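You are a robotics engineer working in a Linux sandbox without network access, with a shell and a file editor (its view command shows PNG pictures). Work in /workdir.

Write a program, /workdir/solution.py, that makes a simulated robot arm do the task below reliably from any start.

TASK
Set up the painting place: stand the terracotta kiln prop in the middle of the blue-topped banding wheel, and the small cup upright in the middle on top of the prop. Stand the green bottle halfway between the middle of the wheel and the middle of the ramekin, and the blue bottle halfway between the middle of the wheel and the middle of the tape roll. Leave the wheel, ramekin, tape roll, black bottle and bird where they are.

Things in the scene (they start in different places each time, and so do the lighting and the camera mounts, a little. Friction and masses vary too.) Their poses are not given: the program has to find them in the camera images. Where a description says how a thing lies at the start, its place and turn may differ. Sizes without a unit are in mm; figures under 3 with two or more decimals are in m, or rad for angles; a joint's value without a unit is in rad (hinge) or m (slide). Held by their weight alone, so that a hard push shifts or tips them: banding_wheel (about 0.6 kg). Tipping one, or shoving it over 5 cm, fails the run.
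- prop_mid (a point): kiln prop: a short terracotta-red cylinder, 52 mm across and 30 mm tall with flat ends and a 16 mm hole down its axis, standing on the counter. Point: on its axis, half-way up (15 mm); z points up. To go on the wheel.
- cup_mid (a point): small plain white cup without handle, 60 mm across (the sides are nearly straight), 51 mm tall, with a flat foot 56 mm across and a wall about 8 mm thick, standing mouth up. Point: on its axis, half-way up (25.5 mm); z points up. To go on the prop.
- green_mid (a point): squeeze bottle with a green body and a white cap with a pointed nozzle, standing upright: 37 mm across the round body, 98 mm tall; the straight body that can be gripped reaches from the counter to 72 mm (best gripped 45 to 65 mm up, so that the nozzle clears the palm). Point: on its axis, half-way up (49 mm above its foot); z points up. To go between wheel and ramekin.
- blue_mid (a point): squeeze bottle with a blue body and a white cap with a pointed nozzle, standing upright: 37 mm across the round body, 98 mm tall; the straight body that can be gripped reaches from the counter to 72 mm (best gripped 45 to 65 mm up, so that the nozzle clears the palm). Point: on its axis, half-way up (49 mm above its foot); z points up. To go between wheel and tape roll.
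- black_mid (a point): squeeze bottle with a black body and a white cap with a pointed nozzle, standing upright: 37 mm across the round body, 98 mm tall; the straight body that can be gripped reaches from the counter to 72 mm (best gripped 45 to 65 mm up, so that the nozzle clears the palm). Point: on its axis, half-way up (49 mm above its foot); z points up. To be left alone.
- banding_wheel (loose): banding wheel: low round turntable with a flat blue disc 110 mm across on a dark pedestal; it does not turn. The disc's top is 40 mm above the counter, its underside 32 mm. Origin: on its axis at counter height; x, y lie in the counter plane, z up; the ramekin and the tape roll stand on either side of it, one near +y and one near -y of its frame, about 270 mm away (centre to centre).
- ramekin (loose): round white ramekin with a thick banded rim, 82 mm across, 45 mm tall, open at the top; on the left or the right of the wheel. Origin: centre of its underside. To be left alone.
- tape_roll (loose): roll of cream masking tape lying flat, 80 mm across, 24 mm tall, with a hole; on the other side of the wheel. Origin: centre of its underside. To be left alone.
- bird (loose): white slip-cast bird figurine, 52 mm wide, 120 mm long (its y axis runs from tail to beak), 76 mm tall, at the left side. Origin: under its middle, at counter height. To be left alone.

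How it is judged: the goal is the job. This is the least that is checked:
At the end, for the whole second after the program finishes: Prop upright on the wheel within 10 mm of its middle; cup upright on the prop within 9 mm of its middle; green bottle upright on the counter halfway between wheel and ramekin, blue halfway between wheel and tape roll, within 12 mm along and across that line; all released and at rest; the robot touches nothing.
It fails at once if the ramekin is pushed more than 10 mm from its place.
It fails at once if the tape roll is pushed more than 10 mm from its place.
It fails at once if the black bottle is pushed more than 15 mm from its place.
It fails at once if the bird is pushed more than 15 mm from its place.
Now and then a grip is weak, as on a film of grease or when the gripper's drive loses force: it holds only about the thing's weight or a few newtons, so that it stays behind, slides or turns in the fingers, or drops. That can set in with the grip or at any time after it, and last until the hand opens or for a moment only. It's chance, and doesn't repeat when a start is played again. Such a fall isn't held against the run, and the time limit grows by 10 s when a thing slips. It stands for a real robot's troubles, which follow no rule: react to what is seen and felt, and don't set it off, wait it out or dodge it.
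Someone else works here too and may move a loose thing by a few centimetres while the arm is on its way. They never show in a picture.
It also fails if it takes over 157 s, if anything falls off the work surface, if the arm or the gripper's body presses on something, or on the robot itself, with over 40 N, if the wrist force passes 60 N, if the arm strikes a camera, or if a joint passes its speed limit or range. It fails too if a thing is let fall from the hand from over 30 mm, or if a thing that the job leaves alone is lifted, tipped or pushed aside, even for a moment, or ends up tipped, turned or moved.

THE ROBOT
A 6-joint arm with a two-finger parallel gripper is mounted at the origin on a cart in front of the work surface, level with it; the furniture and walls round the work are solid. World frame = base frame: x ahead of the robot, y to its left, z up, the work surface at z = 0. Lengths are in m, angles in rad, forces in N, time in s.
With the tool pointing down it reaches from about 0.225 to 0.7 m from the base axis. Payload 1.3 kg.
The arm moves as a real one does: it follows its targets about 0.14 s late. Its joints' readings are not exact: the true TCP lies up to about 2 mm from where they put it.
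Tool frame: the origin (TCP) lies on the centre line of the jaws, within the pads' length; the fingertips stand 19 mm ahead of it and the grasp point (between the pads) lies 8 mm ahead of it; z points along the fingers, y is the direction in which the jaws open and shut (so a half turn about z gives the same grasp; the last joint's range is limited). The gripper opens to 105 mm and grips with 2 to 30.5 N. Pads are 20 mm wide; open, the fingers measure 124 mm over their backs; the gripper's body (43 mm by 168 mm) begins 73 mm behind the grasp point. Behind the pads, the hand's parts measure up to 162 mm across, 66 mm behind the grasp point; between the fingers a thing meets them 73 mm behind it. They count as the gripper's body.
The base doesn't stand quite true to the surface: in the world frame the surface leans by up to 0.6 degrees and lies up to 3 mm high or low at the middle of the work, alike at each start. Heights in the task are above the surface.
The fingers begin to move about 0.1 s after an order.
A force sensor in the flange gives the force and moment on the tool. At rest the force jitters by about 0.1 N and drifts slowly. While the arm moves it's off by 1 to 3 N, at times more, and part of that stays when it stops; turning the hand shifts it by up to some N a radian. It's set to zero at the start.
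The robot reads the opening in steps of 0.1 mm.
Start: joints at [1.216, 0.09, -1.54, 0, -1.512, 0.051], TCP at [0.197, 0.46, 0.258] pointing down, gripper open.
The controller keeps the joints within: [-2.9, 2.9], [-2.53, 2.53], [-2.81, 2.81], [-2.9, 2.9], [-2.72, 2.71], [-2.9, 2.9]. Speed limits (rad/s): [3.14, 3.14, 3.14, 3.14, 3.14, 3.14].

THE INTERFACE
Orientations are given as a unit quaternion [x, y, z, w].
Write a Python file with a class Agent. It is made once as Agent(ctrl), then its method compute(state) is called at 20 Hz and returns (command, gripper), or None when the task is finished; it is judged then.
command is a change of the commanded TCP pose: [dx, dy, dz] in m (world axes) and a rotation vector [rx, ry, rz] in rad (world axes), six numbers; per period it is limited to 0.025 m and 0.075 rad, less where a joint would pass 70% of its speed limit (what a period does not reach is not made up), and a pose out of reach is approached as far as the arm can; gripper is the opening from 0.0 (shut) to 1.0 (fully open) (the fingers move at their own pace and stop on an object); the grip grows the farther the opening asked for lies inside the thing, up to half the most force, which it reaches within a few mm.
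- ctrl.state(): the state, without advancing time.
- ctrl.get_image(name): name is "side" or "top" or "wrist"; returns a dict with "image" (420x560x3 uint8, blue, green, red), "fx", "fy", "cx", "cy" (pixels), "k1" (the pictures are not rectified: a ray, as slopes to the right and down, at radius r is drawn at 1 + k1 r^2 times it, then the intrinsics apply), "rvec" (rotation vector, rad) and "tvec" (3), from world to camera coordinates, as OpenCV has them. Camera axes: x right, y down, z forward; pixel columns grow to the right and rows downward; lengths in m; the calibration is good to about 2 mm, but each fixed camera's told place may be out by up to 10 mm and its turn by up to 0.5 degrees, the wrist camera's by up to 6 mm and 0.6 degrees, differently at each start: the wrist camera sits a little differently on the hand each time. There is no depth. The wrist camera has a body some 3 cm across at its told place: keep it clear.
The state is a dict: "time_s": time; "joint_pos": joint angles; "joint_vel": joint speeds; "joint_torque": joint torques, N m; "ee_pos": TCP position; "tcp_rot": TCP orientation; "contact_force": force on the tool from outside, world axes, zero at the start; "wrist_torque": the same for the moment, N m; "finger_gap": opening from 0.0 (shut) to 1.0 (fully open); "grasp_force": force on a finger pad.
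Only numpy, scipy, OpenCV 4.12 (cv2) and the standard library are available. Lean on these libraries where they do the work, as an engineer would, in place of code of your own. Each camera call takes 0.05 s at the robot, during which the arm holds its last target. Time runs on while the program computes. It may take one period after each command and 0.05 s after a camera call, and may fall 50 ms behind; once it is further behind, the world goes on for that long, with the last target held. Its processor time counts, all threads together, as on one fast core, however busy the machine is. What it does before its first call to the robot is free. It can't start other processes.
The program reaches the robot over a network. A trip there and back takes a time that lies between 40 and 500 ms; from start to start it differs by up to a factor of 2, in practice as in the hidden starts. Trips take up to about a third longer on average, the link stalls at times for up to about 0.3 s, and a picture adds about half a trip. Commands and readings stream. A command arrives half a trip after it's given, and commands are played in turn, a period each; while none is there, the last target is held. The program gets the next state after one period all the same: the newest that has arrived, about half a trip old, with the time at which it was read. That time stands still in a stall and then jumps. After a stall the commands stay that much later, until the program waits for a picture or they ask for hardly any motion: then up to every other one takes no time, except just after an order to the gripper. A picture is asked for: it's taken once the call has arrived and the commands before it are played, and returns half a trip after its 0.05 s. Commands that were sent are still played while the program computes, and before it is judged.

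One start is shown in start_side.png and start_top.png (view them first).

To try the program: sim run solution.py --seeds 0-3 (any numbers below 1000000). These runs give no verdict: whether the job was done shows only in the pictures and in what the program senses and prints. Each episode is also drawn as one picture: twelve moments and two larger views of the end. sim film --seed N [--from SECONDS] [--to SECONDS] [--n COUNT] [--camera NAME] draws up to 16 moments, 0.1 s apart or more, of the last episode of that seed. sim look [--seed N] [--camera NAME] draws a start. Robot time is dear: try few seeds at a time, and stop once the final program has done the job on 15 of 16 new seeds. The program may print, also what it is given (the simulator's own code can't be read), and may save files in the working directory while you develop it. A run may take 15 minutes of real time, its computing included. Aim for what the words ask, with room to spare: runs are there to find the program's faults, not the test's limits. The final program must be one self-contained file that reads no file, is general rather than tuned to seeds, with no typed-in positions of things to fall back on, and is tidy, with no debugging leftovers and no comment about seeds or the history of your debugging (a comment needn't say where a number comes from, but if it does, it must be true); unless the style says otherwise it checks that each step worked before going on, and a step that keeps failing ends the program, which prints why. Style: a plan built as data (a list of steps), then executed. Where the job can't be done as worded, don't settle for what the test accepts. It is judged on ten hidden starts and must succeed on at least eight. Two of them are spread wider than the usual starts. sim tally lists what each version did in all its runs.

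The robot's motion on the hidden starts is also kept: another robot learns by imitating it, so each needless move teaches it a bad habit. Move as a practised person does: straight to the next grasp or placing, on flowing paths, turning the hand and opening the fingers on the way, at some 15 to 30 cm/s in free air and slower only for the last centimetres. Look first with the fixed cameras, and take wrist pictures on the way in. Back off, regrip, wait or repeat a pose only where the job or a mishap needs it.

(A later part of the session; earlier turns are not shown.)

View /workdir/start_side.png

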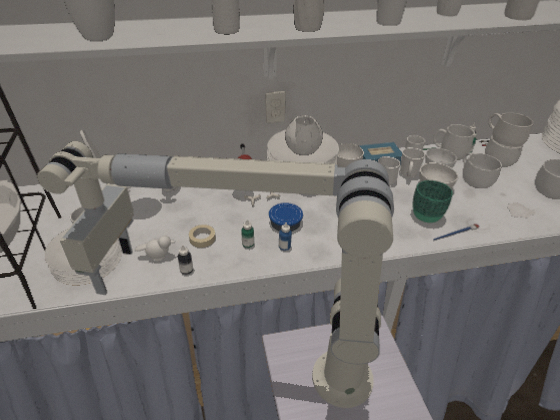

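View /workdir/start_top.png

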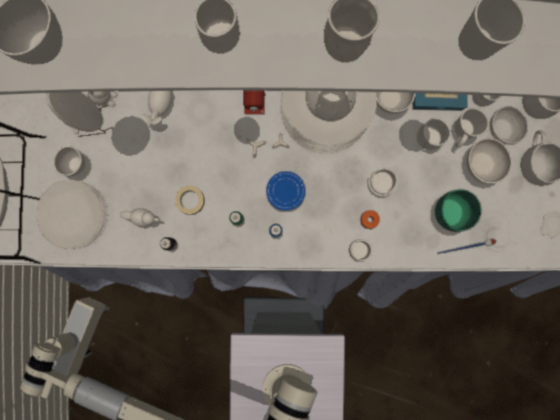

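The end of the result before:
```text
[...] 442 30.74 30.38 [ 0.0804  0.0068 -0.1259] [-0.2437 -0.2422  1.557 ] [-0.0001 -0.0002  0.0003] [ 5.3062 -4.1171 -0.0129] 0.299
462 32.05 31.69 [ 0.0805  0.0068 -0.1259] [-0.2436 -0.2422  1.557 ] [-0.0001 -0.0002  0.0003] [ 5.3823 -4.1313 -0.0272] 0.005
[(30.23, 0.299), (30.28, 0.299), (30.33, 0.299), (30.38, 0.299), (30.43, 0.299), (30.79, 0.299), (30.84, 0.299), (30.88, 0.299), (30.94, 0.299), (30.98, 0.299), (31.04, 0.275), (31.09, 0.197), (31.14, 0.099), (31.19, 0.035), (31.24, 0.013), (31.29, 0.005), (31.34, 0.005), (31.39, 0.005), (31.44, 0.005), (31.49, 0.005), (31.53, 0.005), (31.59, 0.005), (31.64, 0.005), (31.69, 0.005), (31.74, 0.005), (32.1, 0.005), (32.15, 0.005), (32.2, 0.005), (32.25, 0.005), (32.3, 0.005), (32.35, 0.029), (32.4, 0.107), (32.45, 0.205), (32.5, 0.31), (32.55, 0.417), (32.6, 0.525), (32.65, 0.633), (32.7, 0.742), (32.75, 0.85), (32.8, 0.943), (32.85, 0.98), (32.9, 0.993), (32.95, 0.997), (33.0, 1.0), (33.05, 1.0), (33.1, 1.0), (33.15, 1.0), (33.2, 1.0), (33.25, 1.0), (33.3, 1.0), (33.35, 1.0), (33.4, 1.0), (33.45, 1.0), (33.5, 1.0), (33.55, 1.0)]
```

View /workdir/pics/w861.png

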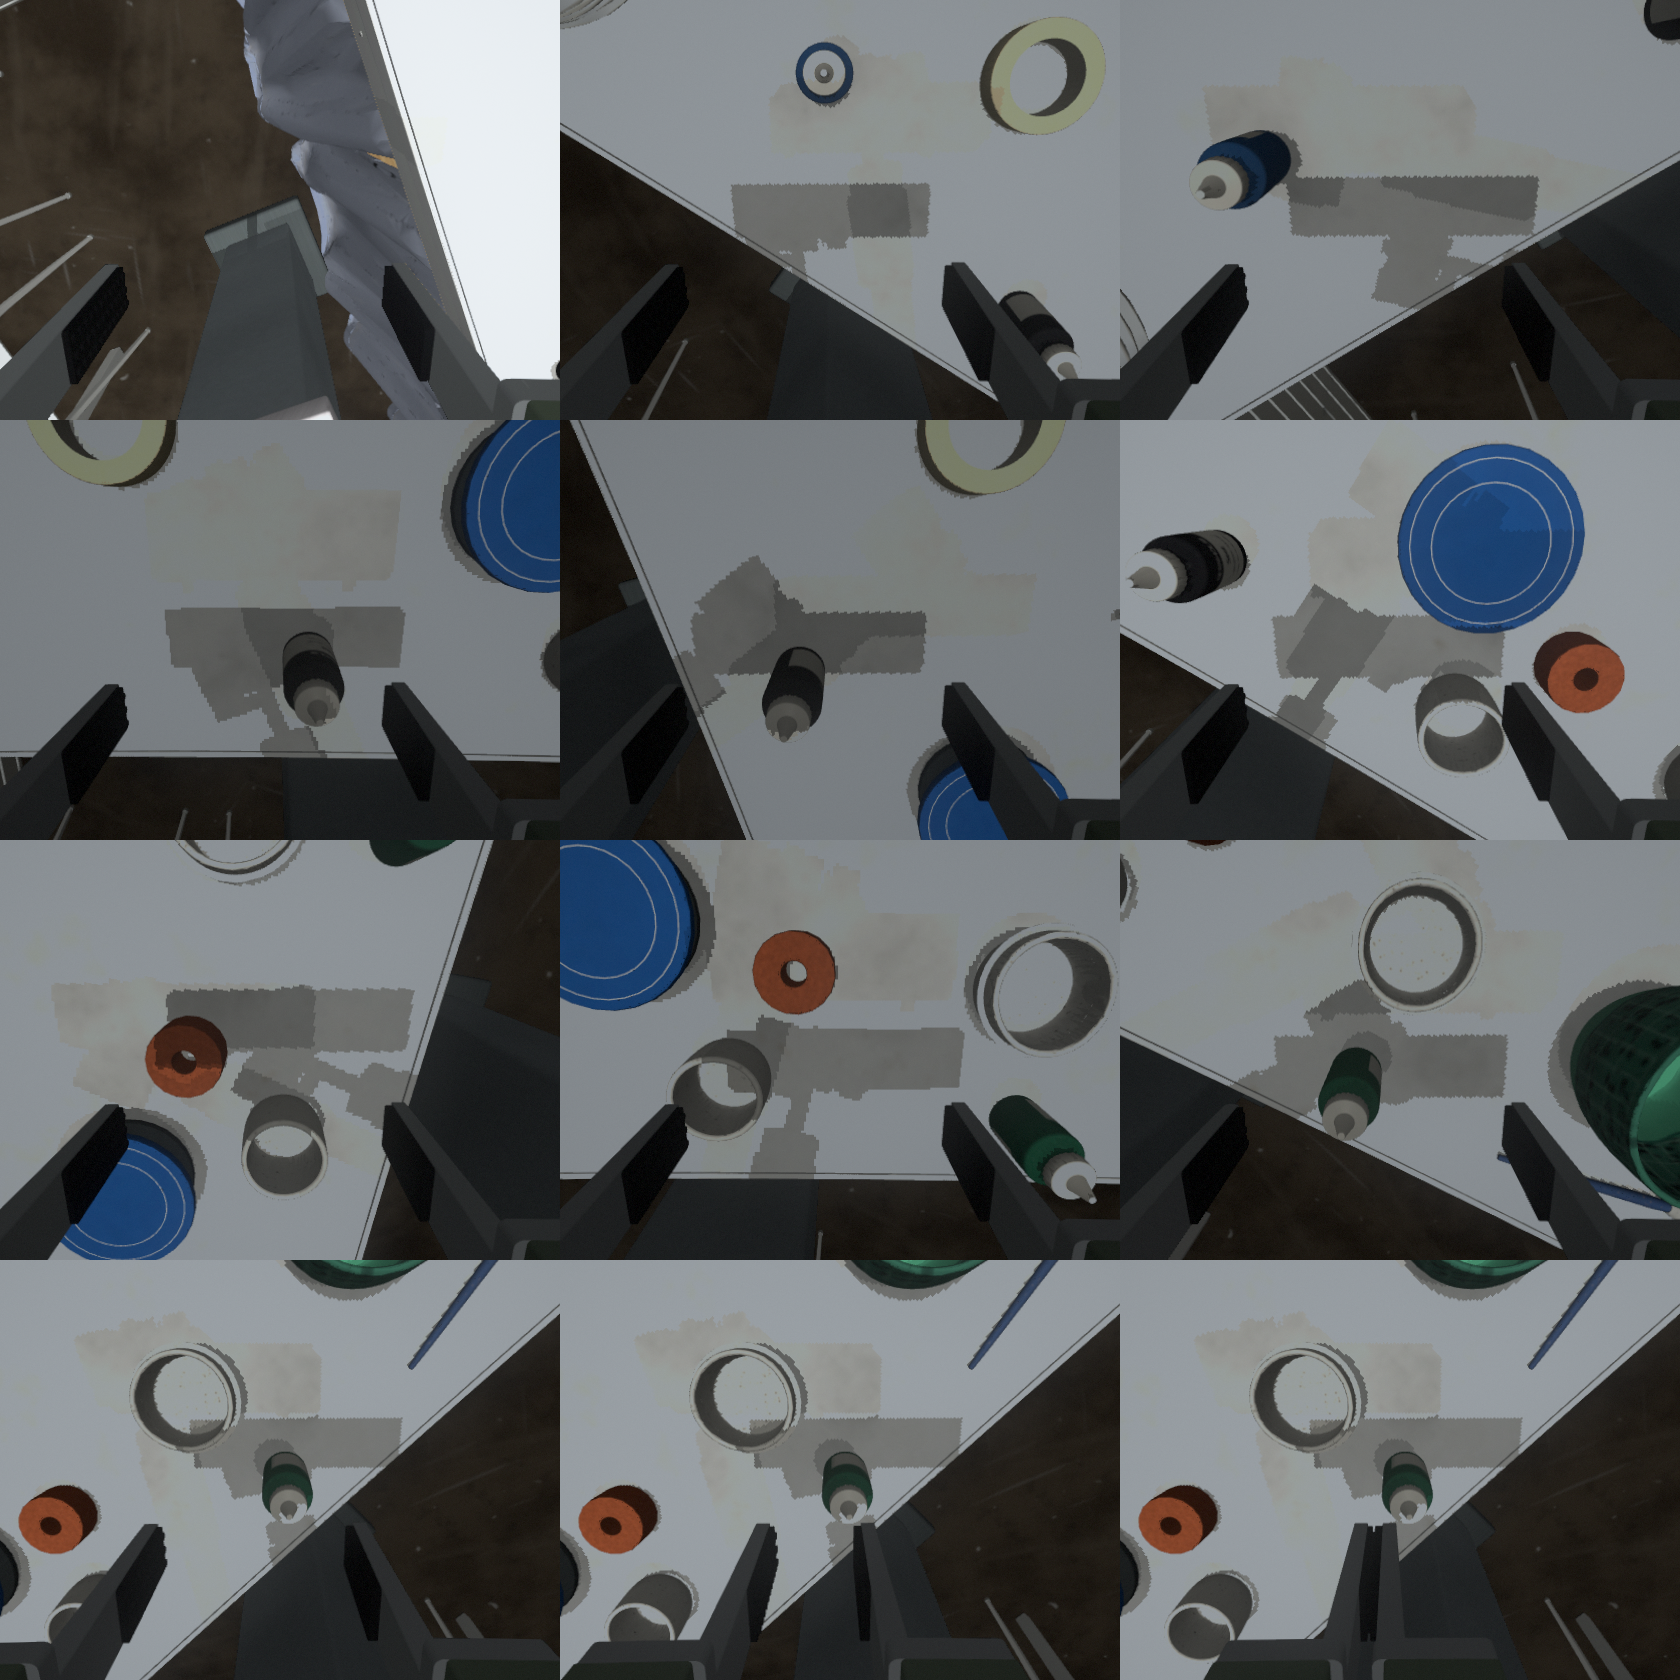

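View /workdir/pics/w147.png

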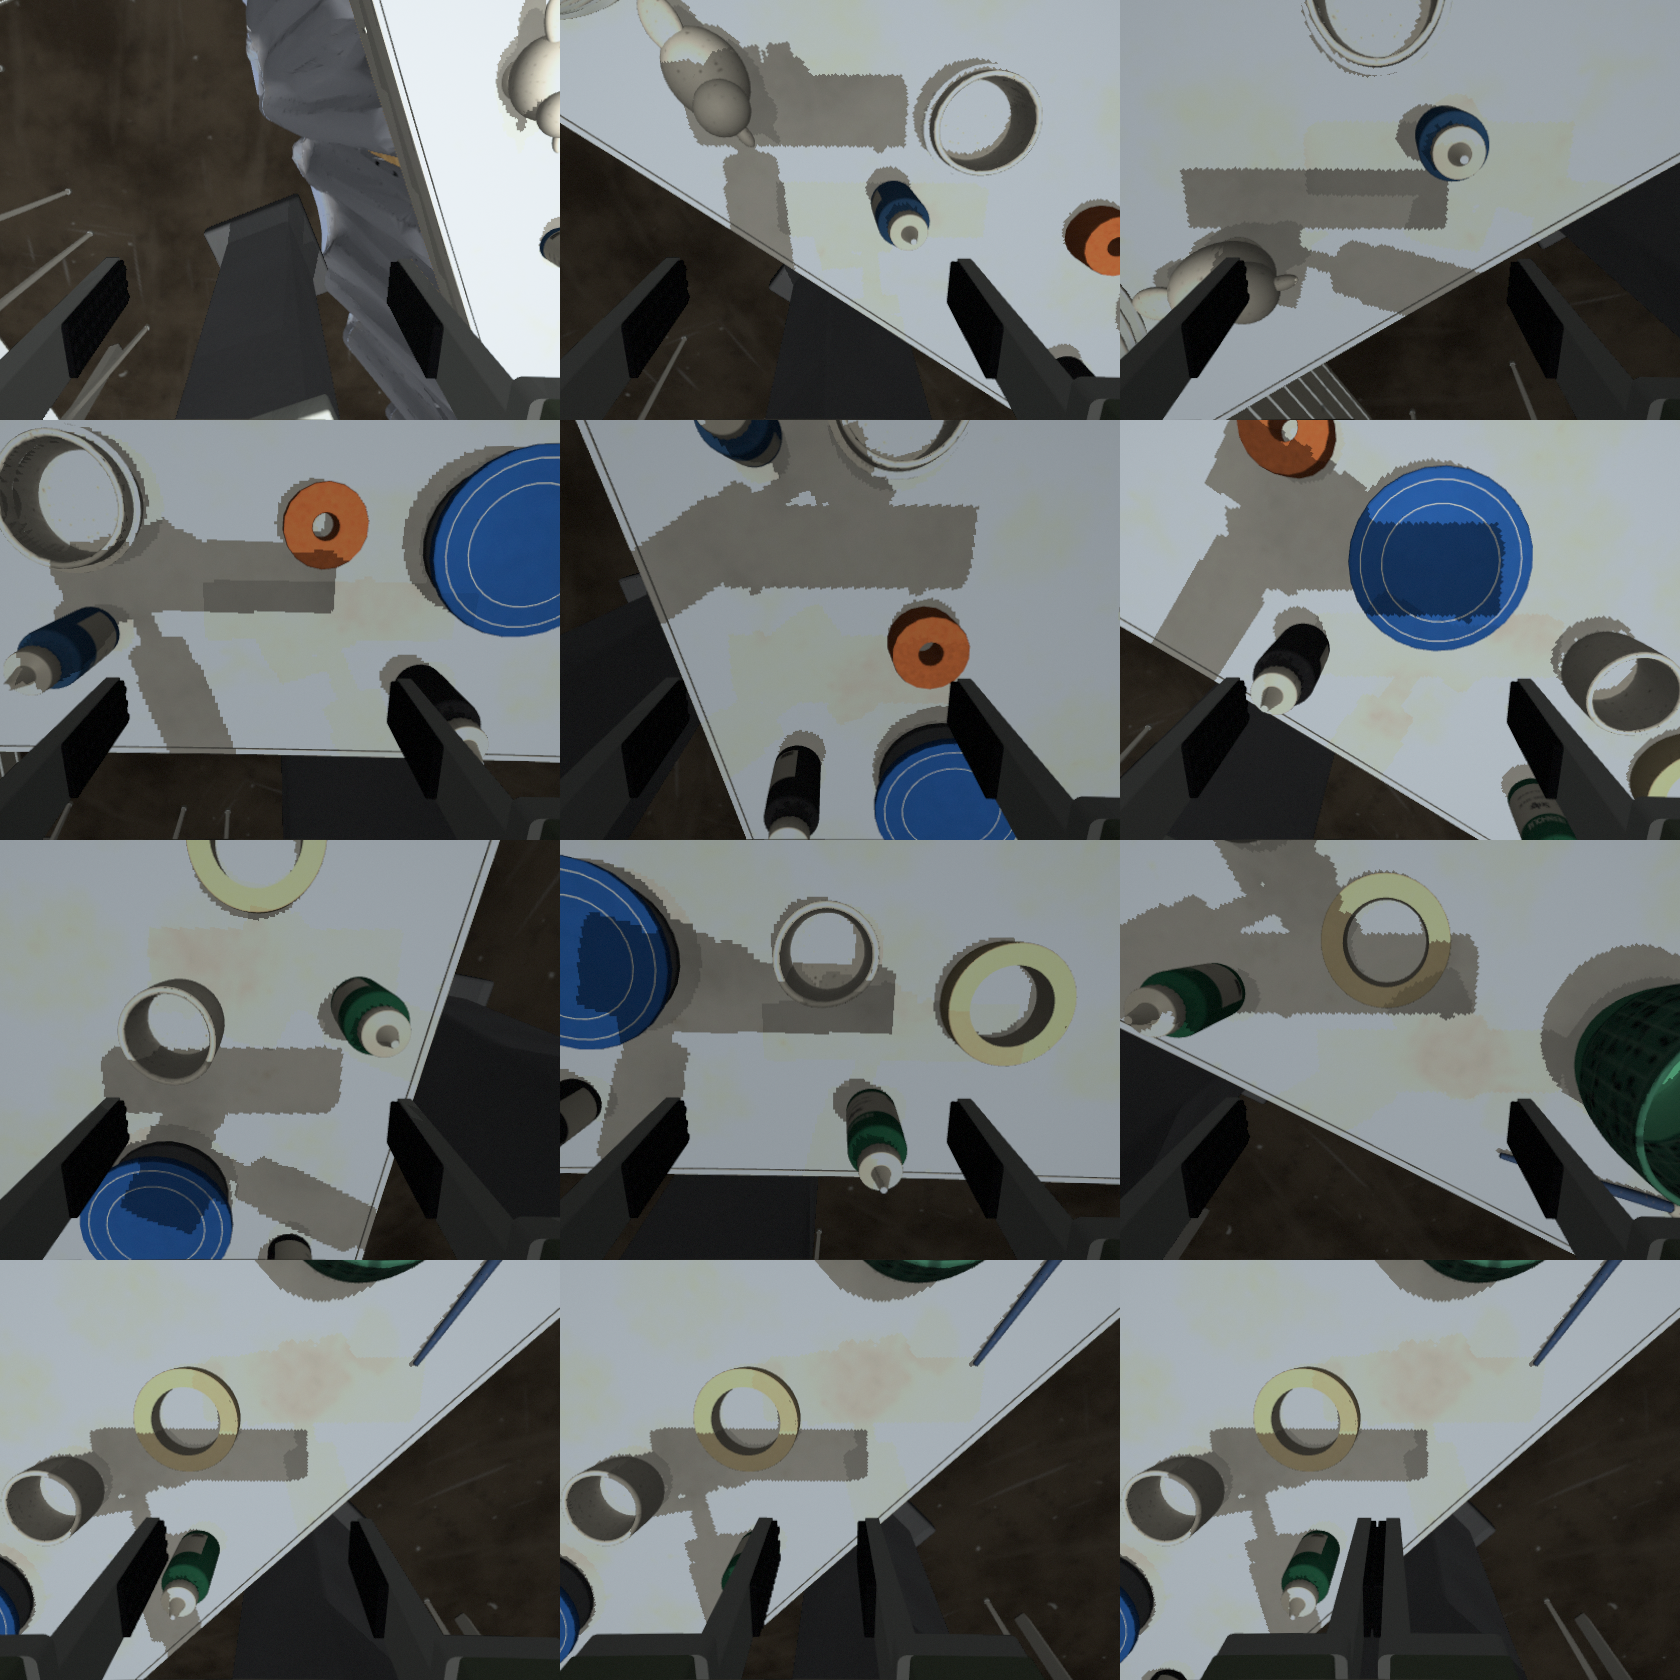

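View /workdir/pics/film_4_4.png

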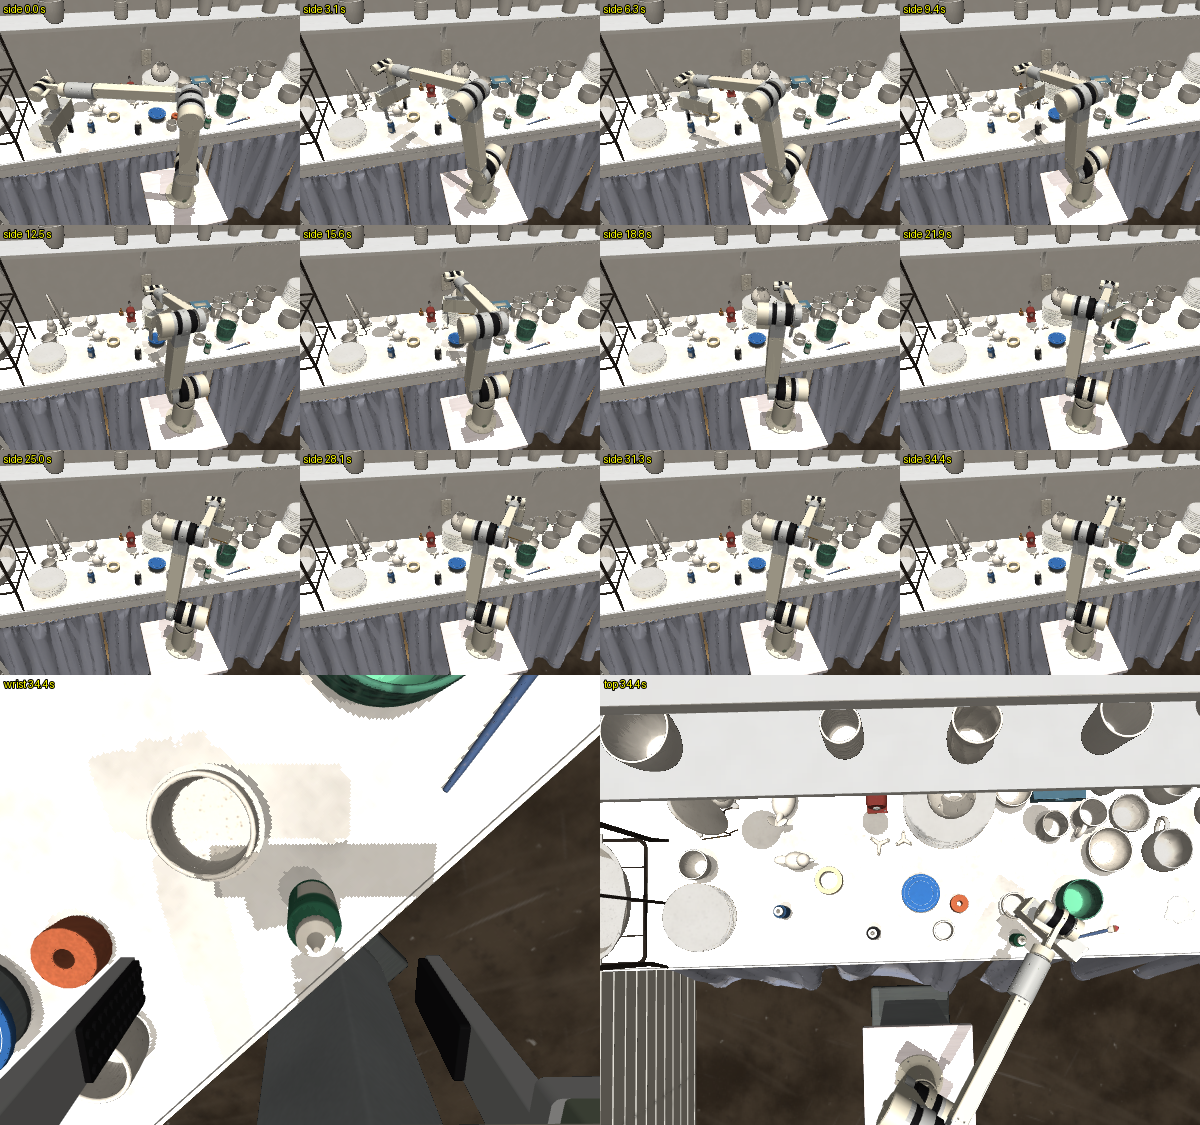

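```bash
cd /workdir; cat > dev/m3.py <<'E'
import cv2,numpy as np,pickle
W={}
for k in (861,147):
    log,pics=pickle.load(open(f'data/s{k}.pkl','rb'))
    W[k]=[p[1]['image'] for p in pics if p[0]=='wrist']
def c(k,i,x,y,g=.7): 
    im=W[k][i][y:y+160,x:x+160]; im=(255*(im/255.)**g).astype(np.uint8)
    return cv2.resize(im,None,fx=3,fy=3,interpolation=cv2.INTER_CUBIC)
t=[c(861,16,400,220),c(861,10,0,70),c(861,16,400,70),c(861,14,200,230),c(147,16,190,40),c(147,16,240,230),c(861,0,0,250,.5),c(861,0,340,250,.5),c(147,4,250,60)]
cv2.imwrite('pics/z.png',np.vstack([np.hstack(t[3*r:3*r+3]) for r in range(3)]))
E
python3 dev/m3.py
```

View /workdir/pics/z.png

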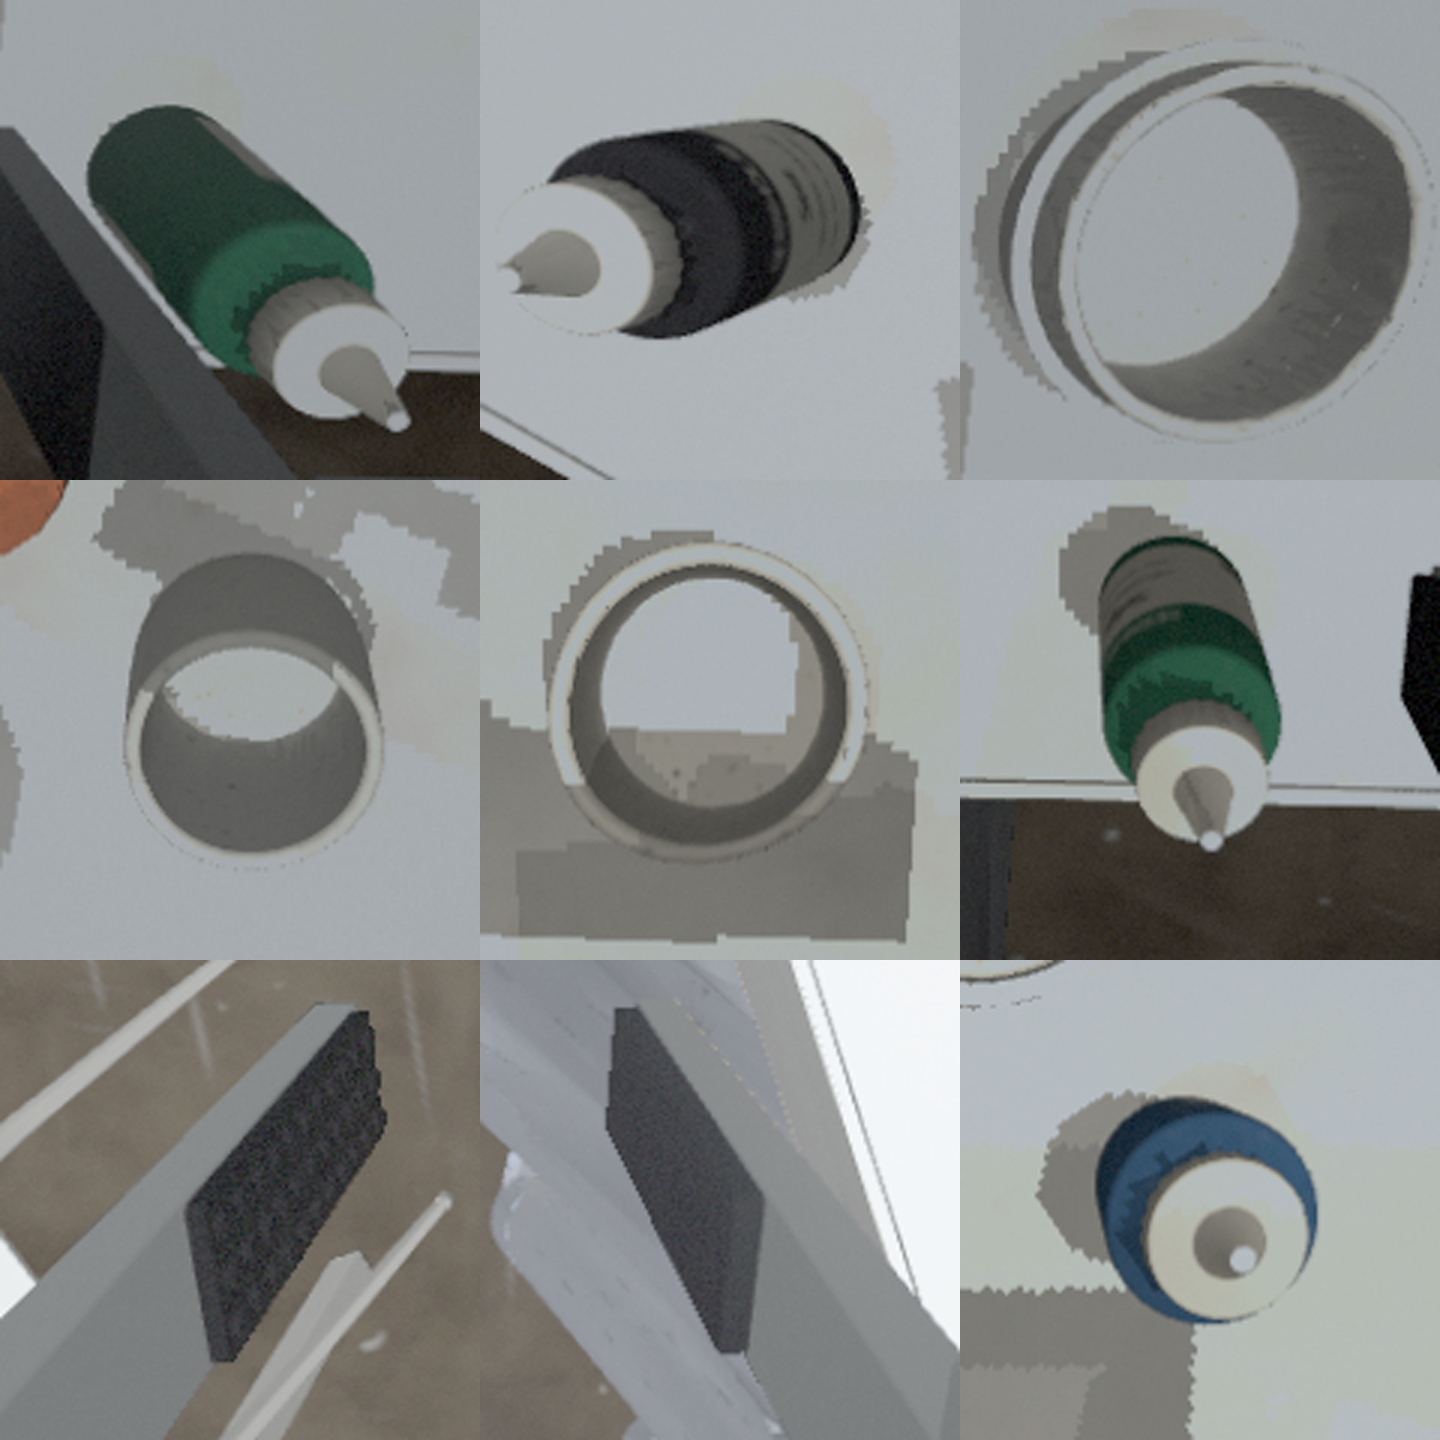

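```bash
cd /workdir; cat > dev/vis.py <<'E'
import cv2
import numpy as np
from scipy.optimize import least_squares
from scipy.spatial.transform import Rotation

cv2.setNumThreads(1)
UP = np.array([0.0, 0.0, 1.0])

def unit(v):
    return v / (np.linalg.norm(v, axis=-1, keepdims=True) + 1e-12)

class Shape:
    CELL = 0.0005
    def __init__(self, profile, rims, walls):
        self.profile = np.array(profile, float) / 1000
        self.rims = self.profile[rims] if rims else np.zeros((0,2))
        self.rim_ids=rims; self.wall_ids=walls
        self.radius, self.height = self.profile.max(axis=0)
        solid = np.zeros((260, 200), np.uint8)
        outline = np.round((self.profile / self.CELL + (0, 4)) * 16).astype(np.int32)
        cv2.fillPoly(solid, [outline], 1, shift=4)
        self.solid = cv2.erode(solid, np.ones((3, 3), np.uint8))

    def contour(self, eye, step=0.003):
        pts=[];tan=[];par=[]
        for i in self.rim_ids:
            r,z=self.profile[i]
            a=np.linspace(0,2*np.pi,int(np.clip(2*np.pi*r/step,12,72)),endpoint=False)
            pts.append(np.c_[r*np.cos(a),r*np.sin(a),np.full_like(a,z)]); tan.append(np.c_[-np.sin(a),np.cos(a),0*a])
            par.append(np.c_[a,0*a+i,0*a+i,0*a])
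        for i in self.wall_ids:
            (r0,z0),(r1,z1)=self.profile[i:i+2]
            c=(r0+(r1-r0)/(z1-z0)*(eye[2]-z0))/np.hypot(*eye[:2])
            if abs(c)>=.95: continue
            u=np.linspace(0.1,.9,max(2,int((z1-z0)/step/2)))
            for s in (-1,1):
                a=np.arctan2(eye[1],eye[0])+s*np.arccos(c)
                p0=np.array([r0*np.cos(a),r0*np.sin(a),z0]);p1=np.array([r1*np.cos(a),r1*np.sin(a),z1])
                pts.append(p0+u[:,None]*(p1-p0)); tan.append(np.tile(unit(p1-p0),(len(u),1)))
                par.append(np.c_[0*u+a,0*u+i,0*u+i+1,u])
        pts,tan,par=map(np.vstack,(pts,tan,par))
        march=pts[:,None]+unit(eye-pts)[:,None]*np.linspace(.002,.1,50)[:,None]
        col=np.clip(np.hypot(march[...,0],march[...,1])/self.CELL+.5,0,199).astype(int)
        row=np.clip(march[...,2]/self.CELL+4.5,0,259).astype(int)
        seen=~self.solid[row,col].any(axis=1)
        return pts[seen],tan[seen],par[seen]

class View:
    def __init__(self, shot, fix=np.zeros(6)):
        self.shot=shot
        self.image=shot['image']
        self.focal=np.array([shot['fx'],shot['fy']]); self.centre=np.array([shot['cx'],shot['cy']]); self.k1=shot['k1']
        self.set_fix(fix)
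        self.log=cv2.GaussianBlur(np.log(self.image.astype(np.float32)+20),(0,0),.8)
    def set_fix(self,fix):
        turn=Rotation.from_rotvec(fix[3:])
        self.rot=(turn*Rotation.from_rotvec(self.shot['rvec'])).as_matrix()
        self.t=turn.apply(self.shot['tvec'])+fix[:3]
        self.eye=-self.rot.T@self.t
    def project(self,p):
        c=p@self.rot.T+self.t
        s=c[...,:2]/np.maximum(c[...,2:],.01)
        return s*(1+self.k1*np.minimum((s*s).sum(-1,keepdims=True),1.5))*self.focal+self.centre
    def normals(self,p,t):
        uv=self.project(p); d=unit(self.project(p+1e-4*t)-uv)
        return uv,np.c_[-d[:,1],d[:,0]]
    def inside(self,uv,m=3):
        return (uv[...,0]>m)&(uv[...,0]<559-m)&(uv[...,1]>m)&(uv[...,1]<419-m)
    def edges(self,uv,n,reach):
        s=np.arange(-reach-1,reach+1.01,.5)
        at=(uv[:,None]+n[:,None]*s[:,None]).astype(np.float32)
        v=cv2.remap(self.log,at,None,cv2.INTER_LINEAR,borderMode=cv2.BORDER_REPLICATE)
        g=np.linalg.norm(v[:,2:]-v[:,:-2],axis=2); s=s[1:-1]
        peak=(g[:,1:-1]>=g[:,:-2])&(g[:,1:-1]>g[:,2:])
        m=g[:,1:-1]
        k=np.argmax(peak*m/(m+.1)*np.exp(-.5*(s[1:-1]/reach)**2),axis=1)+1
        i=np.arange(len(k)); a,b,c=g[i,k-1],g[i,k],g[i,k+1]
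        off=s[k]+np.clip(.25*(a-c)/np.minimum(a-2*b+c,-1e-6),-.25,.25)
        return uv+n*off[:,None],(b>.04)&peak[i,k-1]
    def field(self):
        if not hasattr(self,'_f'):
            gx=cv2.Sobel(self.log,cv2.CV_32F,1,0,scale=1/8);gy=cv2.Sobel(self.log,cv2.CV_32F,0,1,scale=1/8)
            one=np.ones((1,3),np.float32)
            xx,yy,xy=(cv2.transform(a,one) for a in (gx*gx,gy*gy,gx*gy))
            self._f=cv2.GaussianBlur(np.dstack([xx-yy,2*xy])/(xx+yy+.04**2)[...,None],(0,0),1.)
        return self._f
    def search(self,shape,foot,span,step=.0015):
        p,t,_=shape.contour(self.eye-foot,.005); p=p+foot
        uv,n=self.normals(p,t)
        g=np.arange(-span,span+1e-6,step); sh=np.stack(np.meshgrid(g,g,[0.]),-1).reshape(-1,3)
        at=self.project(p[None]+sh[:,None]).astype(np.float32)
        f=cv2.remap(self.field(),at,None,cv2.INTER_LINEAR)
        sc=(f[...,0]*(n[:,0]**2-n[:,1]**2)+f[...,1]*2*n[:,0]*n[:,1]).mean(1)
        k=sc.argmax(); return foot+sh[k],sc[k]
    def ground(self,uv,z):
        K=np.array([[self.focal[0],0,self.centre[0]],[0,self.focal[1],self.centre[1]],[0,0,1]])
        s=cv2.undistortPoints(np.array(uv,float).reshape(-1,1,2),K,np.array([self.k1,0,0,0.]))[0,0]
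        d=np.r_[s,1]@self.rot
        return self.eye+d*(z-self.eye[2])/d[2]
E
cat > dev/ba.py <<'E'
import sys,pickle; sys.path.insert(0,'dev')
from vis import *
np.set_printoptions(precision=2,suppress=True,linewidth=150)
PR={'prop':([(8,0),(26,0),(26,30),(8,30)],[0,1,2,3],[1]),
'cup':([(0,0),(28,0),(30,51),(26.5,51),(24,6),(0,6)],[1,2,3,4],[1]),
'bottle':([(0,0),(18.5,0),(18.5,66),(12,72),(12,82),(5,82),(1.5,98),(0,98)],[1,2,3,4,5,6],[1,3,5]),
'ramekin':([(0,0),(38,0),(38,27),(41,27),(41,34),(38,34),(38,45),(35,45),(33,5),(0,5)],[1,3,4,5,6,7,8],[1]),
'tape':([(26,0),(40,0),(40,24),(26,24)],[0,1,2,3],[1]),
'wheel':([(0,0),(30,0),(30,32),(55,32),(55,40),(0,40)],[3,4],[])}
kind=lambda n:n if n in PR else 'bottle'
# rough pixels in the wrist pictures: (picture, u, v, height)
INIT={861:{'prop':(16,234,132,30),'cup':(16,155,250,51),'ramekin':(16,495,155,45),'green':(16,513,340,82),'black':(6,317,285,82),'blue':(2,264,72,82),'tape':(2,490,70,24),'wheel':(10,372,118,40)},
147:{'prop':(6,326,106,30),'cup':(16,267,113,51),'ramekin':(2,428,120,45),'green':(16,321,323,82),'black':(10,156,272,82),'blue':(2,348,230,82),'tape':(16,453,163,24),'wheel':(10,321,137,40)}}
V={};pos={};ST={}
for k in INIT:
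    log,pics=pickle.load(open(f'data/s{k}.pkl','rb'))
    w=[p for p in pics if p[0]=='wrist']
    V[k]=[View(p[1]) for p in w]; ST[k]=[p[2] for p in w]
    for n,(i,u,v,h) in INIT[k].items():
        p=V[k][i].ground((u,v),h/1000); p[2]=0; pos[k,n]=p
fix={k:np.zeros(6) for k in V}; plane=np.zeros(3)
prof={n:np.array(PR[n][0],float) for n in PR}; prof0={n:prof[n].copy() for n in PR}
def zt(p,pl): return pl[0]+pl[1]*(p[0]-.45)+pl[2]*p[1]
for it in range(7):
    S={n:Shape(prof[n],*PR[n][1:]) for n in PR}
    obs=[]
    for k in V:
        for i in range(2,21,2):
            v=V[k][i]; v.set_fix(fix[k])
            for n in INIT[k]:
                f=pos[k,n].copy(); f[2]=zt(f,plane); sh=S[kind(n)]
                c=v.project(f+UP*sh.height*.7)
                if not v.inside(c,10) or (c[1]>250 and not 160<c[0]<360): continue
                if it<2: f,sc=v.search(sh,f,.014 if it==0 else .005,.001)
                p,t,par=sh.contour(v.eye-f); uv,nn=v.normals(p+f,t); e,ok=v.edges(uv,nn,4 if it<4 else 2.5); ok&=v.inside(uv)
                obs.append((k,i,n,par[ok],e[ok],nn[ok]))
    keys=list(pos)
    def unpack(x):
        fx={k:x[6*j:6*j+6] for j,k in enumerate(V)}; o=6*len(V); pl=x[o:o+3]; o+=3
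        ps={kk:x[o+2*j:o+2*j+2] for j,kk in enumerate(keys)}; o+=2*len(keys); pf={}
        for n in PR: pf[n]=x[o:o+prof[n].size].reshape(-1,2)*1000; o+=prof[n].size
        return fx,pl,ps,pf
    def res(x,split=False):
        fx,pl,ps,pf=unpack(x); r=[]; last=None
        for k,i,n,par,e,nn in obs:
            v=V[k][i]
            if last!=(k,i): v.set_fix(fx[k]); last=(k,i)
            P=pf[kind(n)]/1000; rz=P[par[:,1].astype(int)]*(1-par[:,3:])+P[par[:,2].astype(int)]*par[:,3:]
            p=np.c_[rz[:,0]*np.cos(par[:,0]),rz[:,0]*np.sin(par[:,0]),rz[:,1]]+np.r_[ps[k,n],zt(ps[k,n],pl)]
            r.append(((v.project(p)-e)*nn).sum(1))
        if split: return r
        for n in PR:
            w=np.full(prof0[n].shape,.2 if it>1 else 1); w[prof0[n][:,1]==0,1]=30
            r.append(((pf[n]-prof0[n])*w).ravel())
        return np.concatenate(r)
    x=np.concatenate([fix[k] for k in V]+[plane]+[pos[kk][:2] for kk in keys]+[prof[n].ravel()/1000 for n in PR])
    s=least_squares(res,x,loss='soft_l1' if it<3 else 'cauchy',f_scale=.8,x_scale=.001,max_nfev=12)
    fix,plane,ps,prof=unpack(s.x)
    for kk in keys: pos[kk]=np.r_[ps[kk],0]
    print(it,np.median(abs(s.fun)),plane*1000,[fix[k]*1000 for k in V])
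for n in PR: print(n,prof[n].round(1).tolist())
print({k:(v*1000).round(1).tolist() for k,v in pos.items()})
pickle.dump((fix,plane,pos,prof,PR),open('data/ba.pkl','wb'))
S={n:Shape(prof[n],*PR[n][1:]) for n in PR}
out=[]
for k,i in ((861,16),(861,10),(147,16),(147,6)):
    v=V[k][i]; v.set_fix(fix[k]); im=cv2.resize(v.image,None,fx=2,fy=2,interpolation=cv2.INTER_CUBIC)
    for n in INIT[k]:
        f=pos[k,n].copy(); f[2]=zt(f,plane)
        for u in v.project(S[kind(n)].contour(v.eye-f)[0]+f): cv2.circle(im,tuple(np.round(u*2+.5).astype(int).tolist()),1,(0,0,255),-1)
    out.append(im)
cv2.imwrite('pics/ba.png',np.vstack([np.hstack(out[:2]),np.hstack(out[2:])]))
E
time python3 dev/ba.py
```

View /workdir/pics/ba.png

```text
0 0.5478530157674704 [-2.84 -1.38 -1.44] [array([-1.04, -1.02,  2.14,  0.38,  0.67,  5.11]), array([ 0.94, -3.49, -0.59, -0.07, -0.85, 15.13])]
1 0.4329344243456336 [-50.95 -14.72  -0.64] [array([ -2.22,  15.28, -47.21,   1.46,   4.21,   4.8 ]), array([  0.11,  12.59, -49.99,   1.28,   1.76,  16.06])]
2 0.40455085375088023 [-26.34  -6.6   -0.8 ] [array([ -1.81,   7.44, -24.01,  -0.69,   3.15,   4.12]), array([  0.15,   5.3 , -27.  ,   1.56,   2.15,  16.22])]
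3 0.38330547192626674 [82.94 -3.85 -0.89] [array([ -1.1 , -25.89,  80.75,  -1.15,   1.67,   4.01]), array([  0.88, -28.14,  77.59,   2.09,   1.89,  16.1 ])]
4 0.33107904648699016 [77.35 -6.93 -0.67] [array([ -0.86, -23.53,  74.31,   0.86,   0.46,   4.78]), array([  0.91, -26.  ,  71.29,   2.67,   1.67,  16.14])]
5 0.3407852721591443 [77.06 -7.27 -0.77] [array([ -0.84, -23.4 ,  74.03,   1.06,   0.4 ,   4.95]), array([  0.92, -25.93,  71.04,   2.56,   1.56,  16.09])]
6 0.345649439653772 [-71.81  -5.57  -0.9 ] [array([ -0.69,  21.43, -67.53,  -0.28,  -0.4 ,   4.48]), array([  0.11,  19.46, -70.32,   2.26,   1.56,  16.09])]
prop [[7.8, -0.0], [25.7, -0.0], [25.4, 25.6], [8.2, 26.0]]
cup [[0.0, -0.0], [28.1, 0.0], [29.4, 44.9], [25.6, 45.2], [24.4, 3.4], [-0.0, 6.0]]
bottle [[-0.0, -0.0], [18.2, 0.0], [18.3, 56.7], [12.8, 68.2], [12.6, 77.3], [5.6, 79.7], [1.9, 94.0], [-0.0, 98.0]]
ramekin [[0.0, 0.0], [37.7, 0.0], [224.2, -1952.1], [39.4, 17.0], [39.4, 16.1], [37.7, 30.8], [37.6, 27.9], [33.1, 37.6], [30.8, 2.4], [-0.0, 5.0]]
tape [[25.8, -0.0], [40.3, -0.0], [40.0, 20.5], [26.4, 20.6]]
wheel [[0.0, -0.0], [30.0, -0.0], [30.0, 32.0], [55.1, 32.5], [54.4, 35.5], [0.0, 40.0]]
{(861, 'prop'): [499.7, -132.8, 0.0], (861, 'cup'): [423.2, -83.2, 0.0], (861, 'ramekin'): [488.5, -287.9, 0.0], (861, 'green'): [389.8, -294.5, 0.0], (861, 'black'): [422.4, 117.8, 0.0], (861, 'blue'): [491.2, 377.1, 0.0], (861, 'tape'): [578.9, 243.9, 0.0], (861, 'wheel'): [532.6, -21.5, 0.0], (147, 'prop'): [513.3, 113.4, 0.0], (147, 'cup'): [508.3, -150.8, 0.0], (147, 'ramekin'): [524.1, 265.0, 0.0], (147, 'green'): [392.0, -184.0, 0.0], (147, 'black'): [397.1, 35.0, 0.0], (147, 'blue'): [437.0, 274.2, 0.0], (147, 'tape'): [476.4, -269.2, 0.0], (147, 'wheel'): [503.0, -3.6, 0.0]}

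real	0m49.595s
user	1m25.163s
sys	0m0.536s
```

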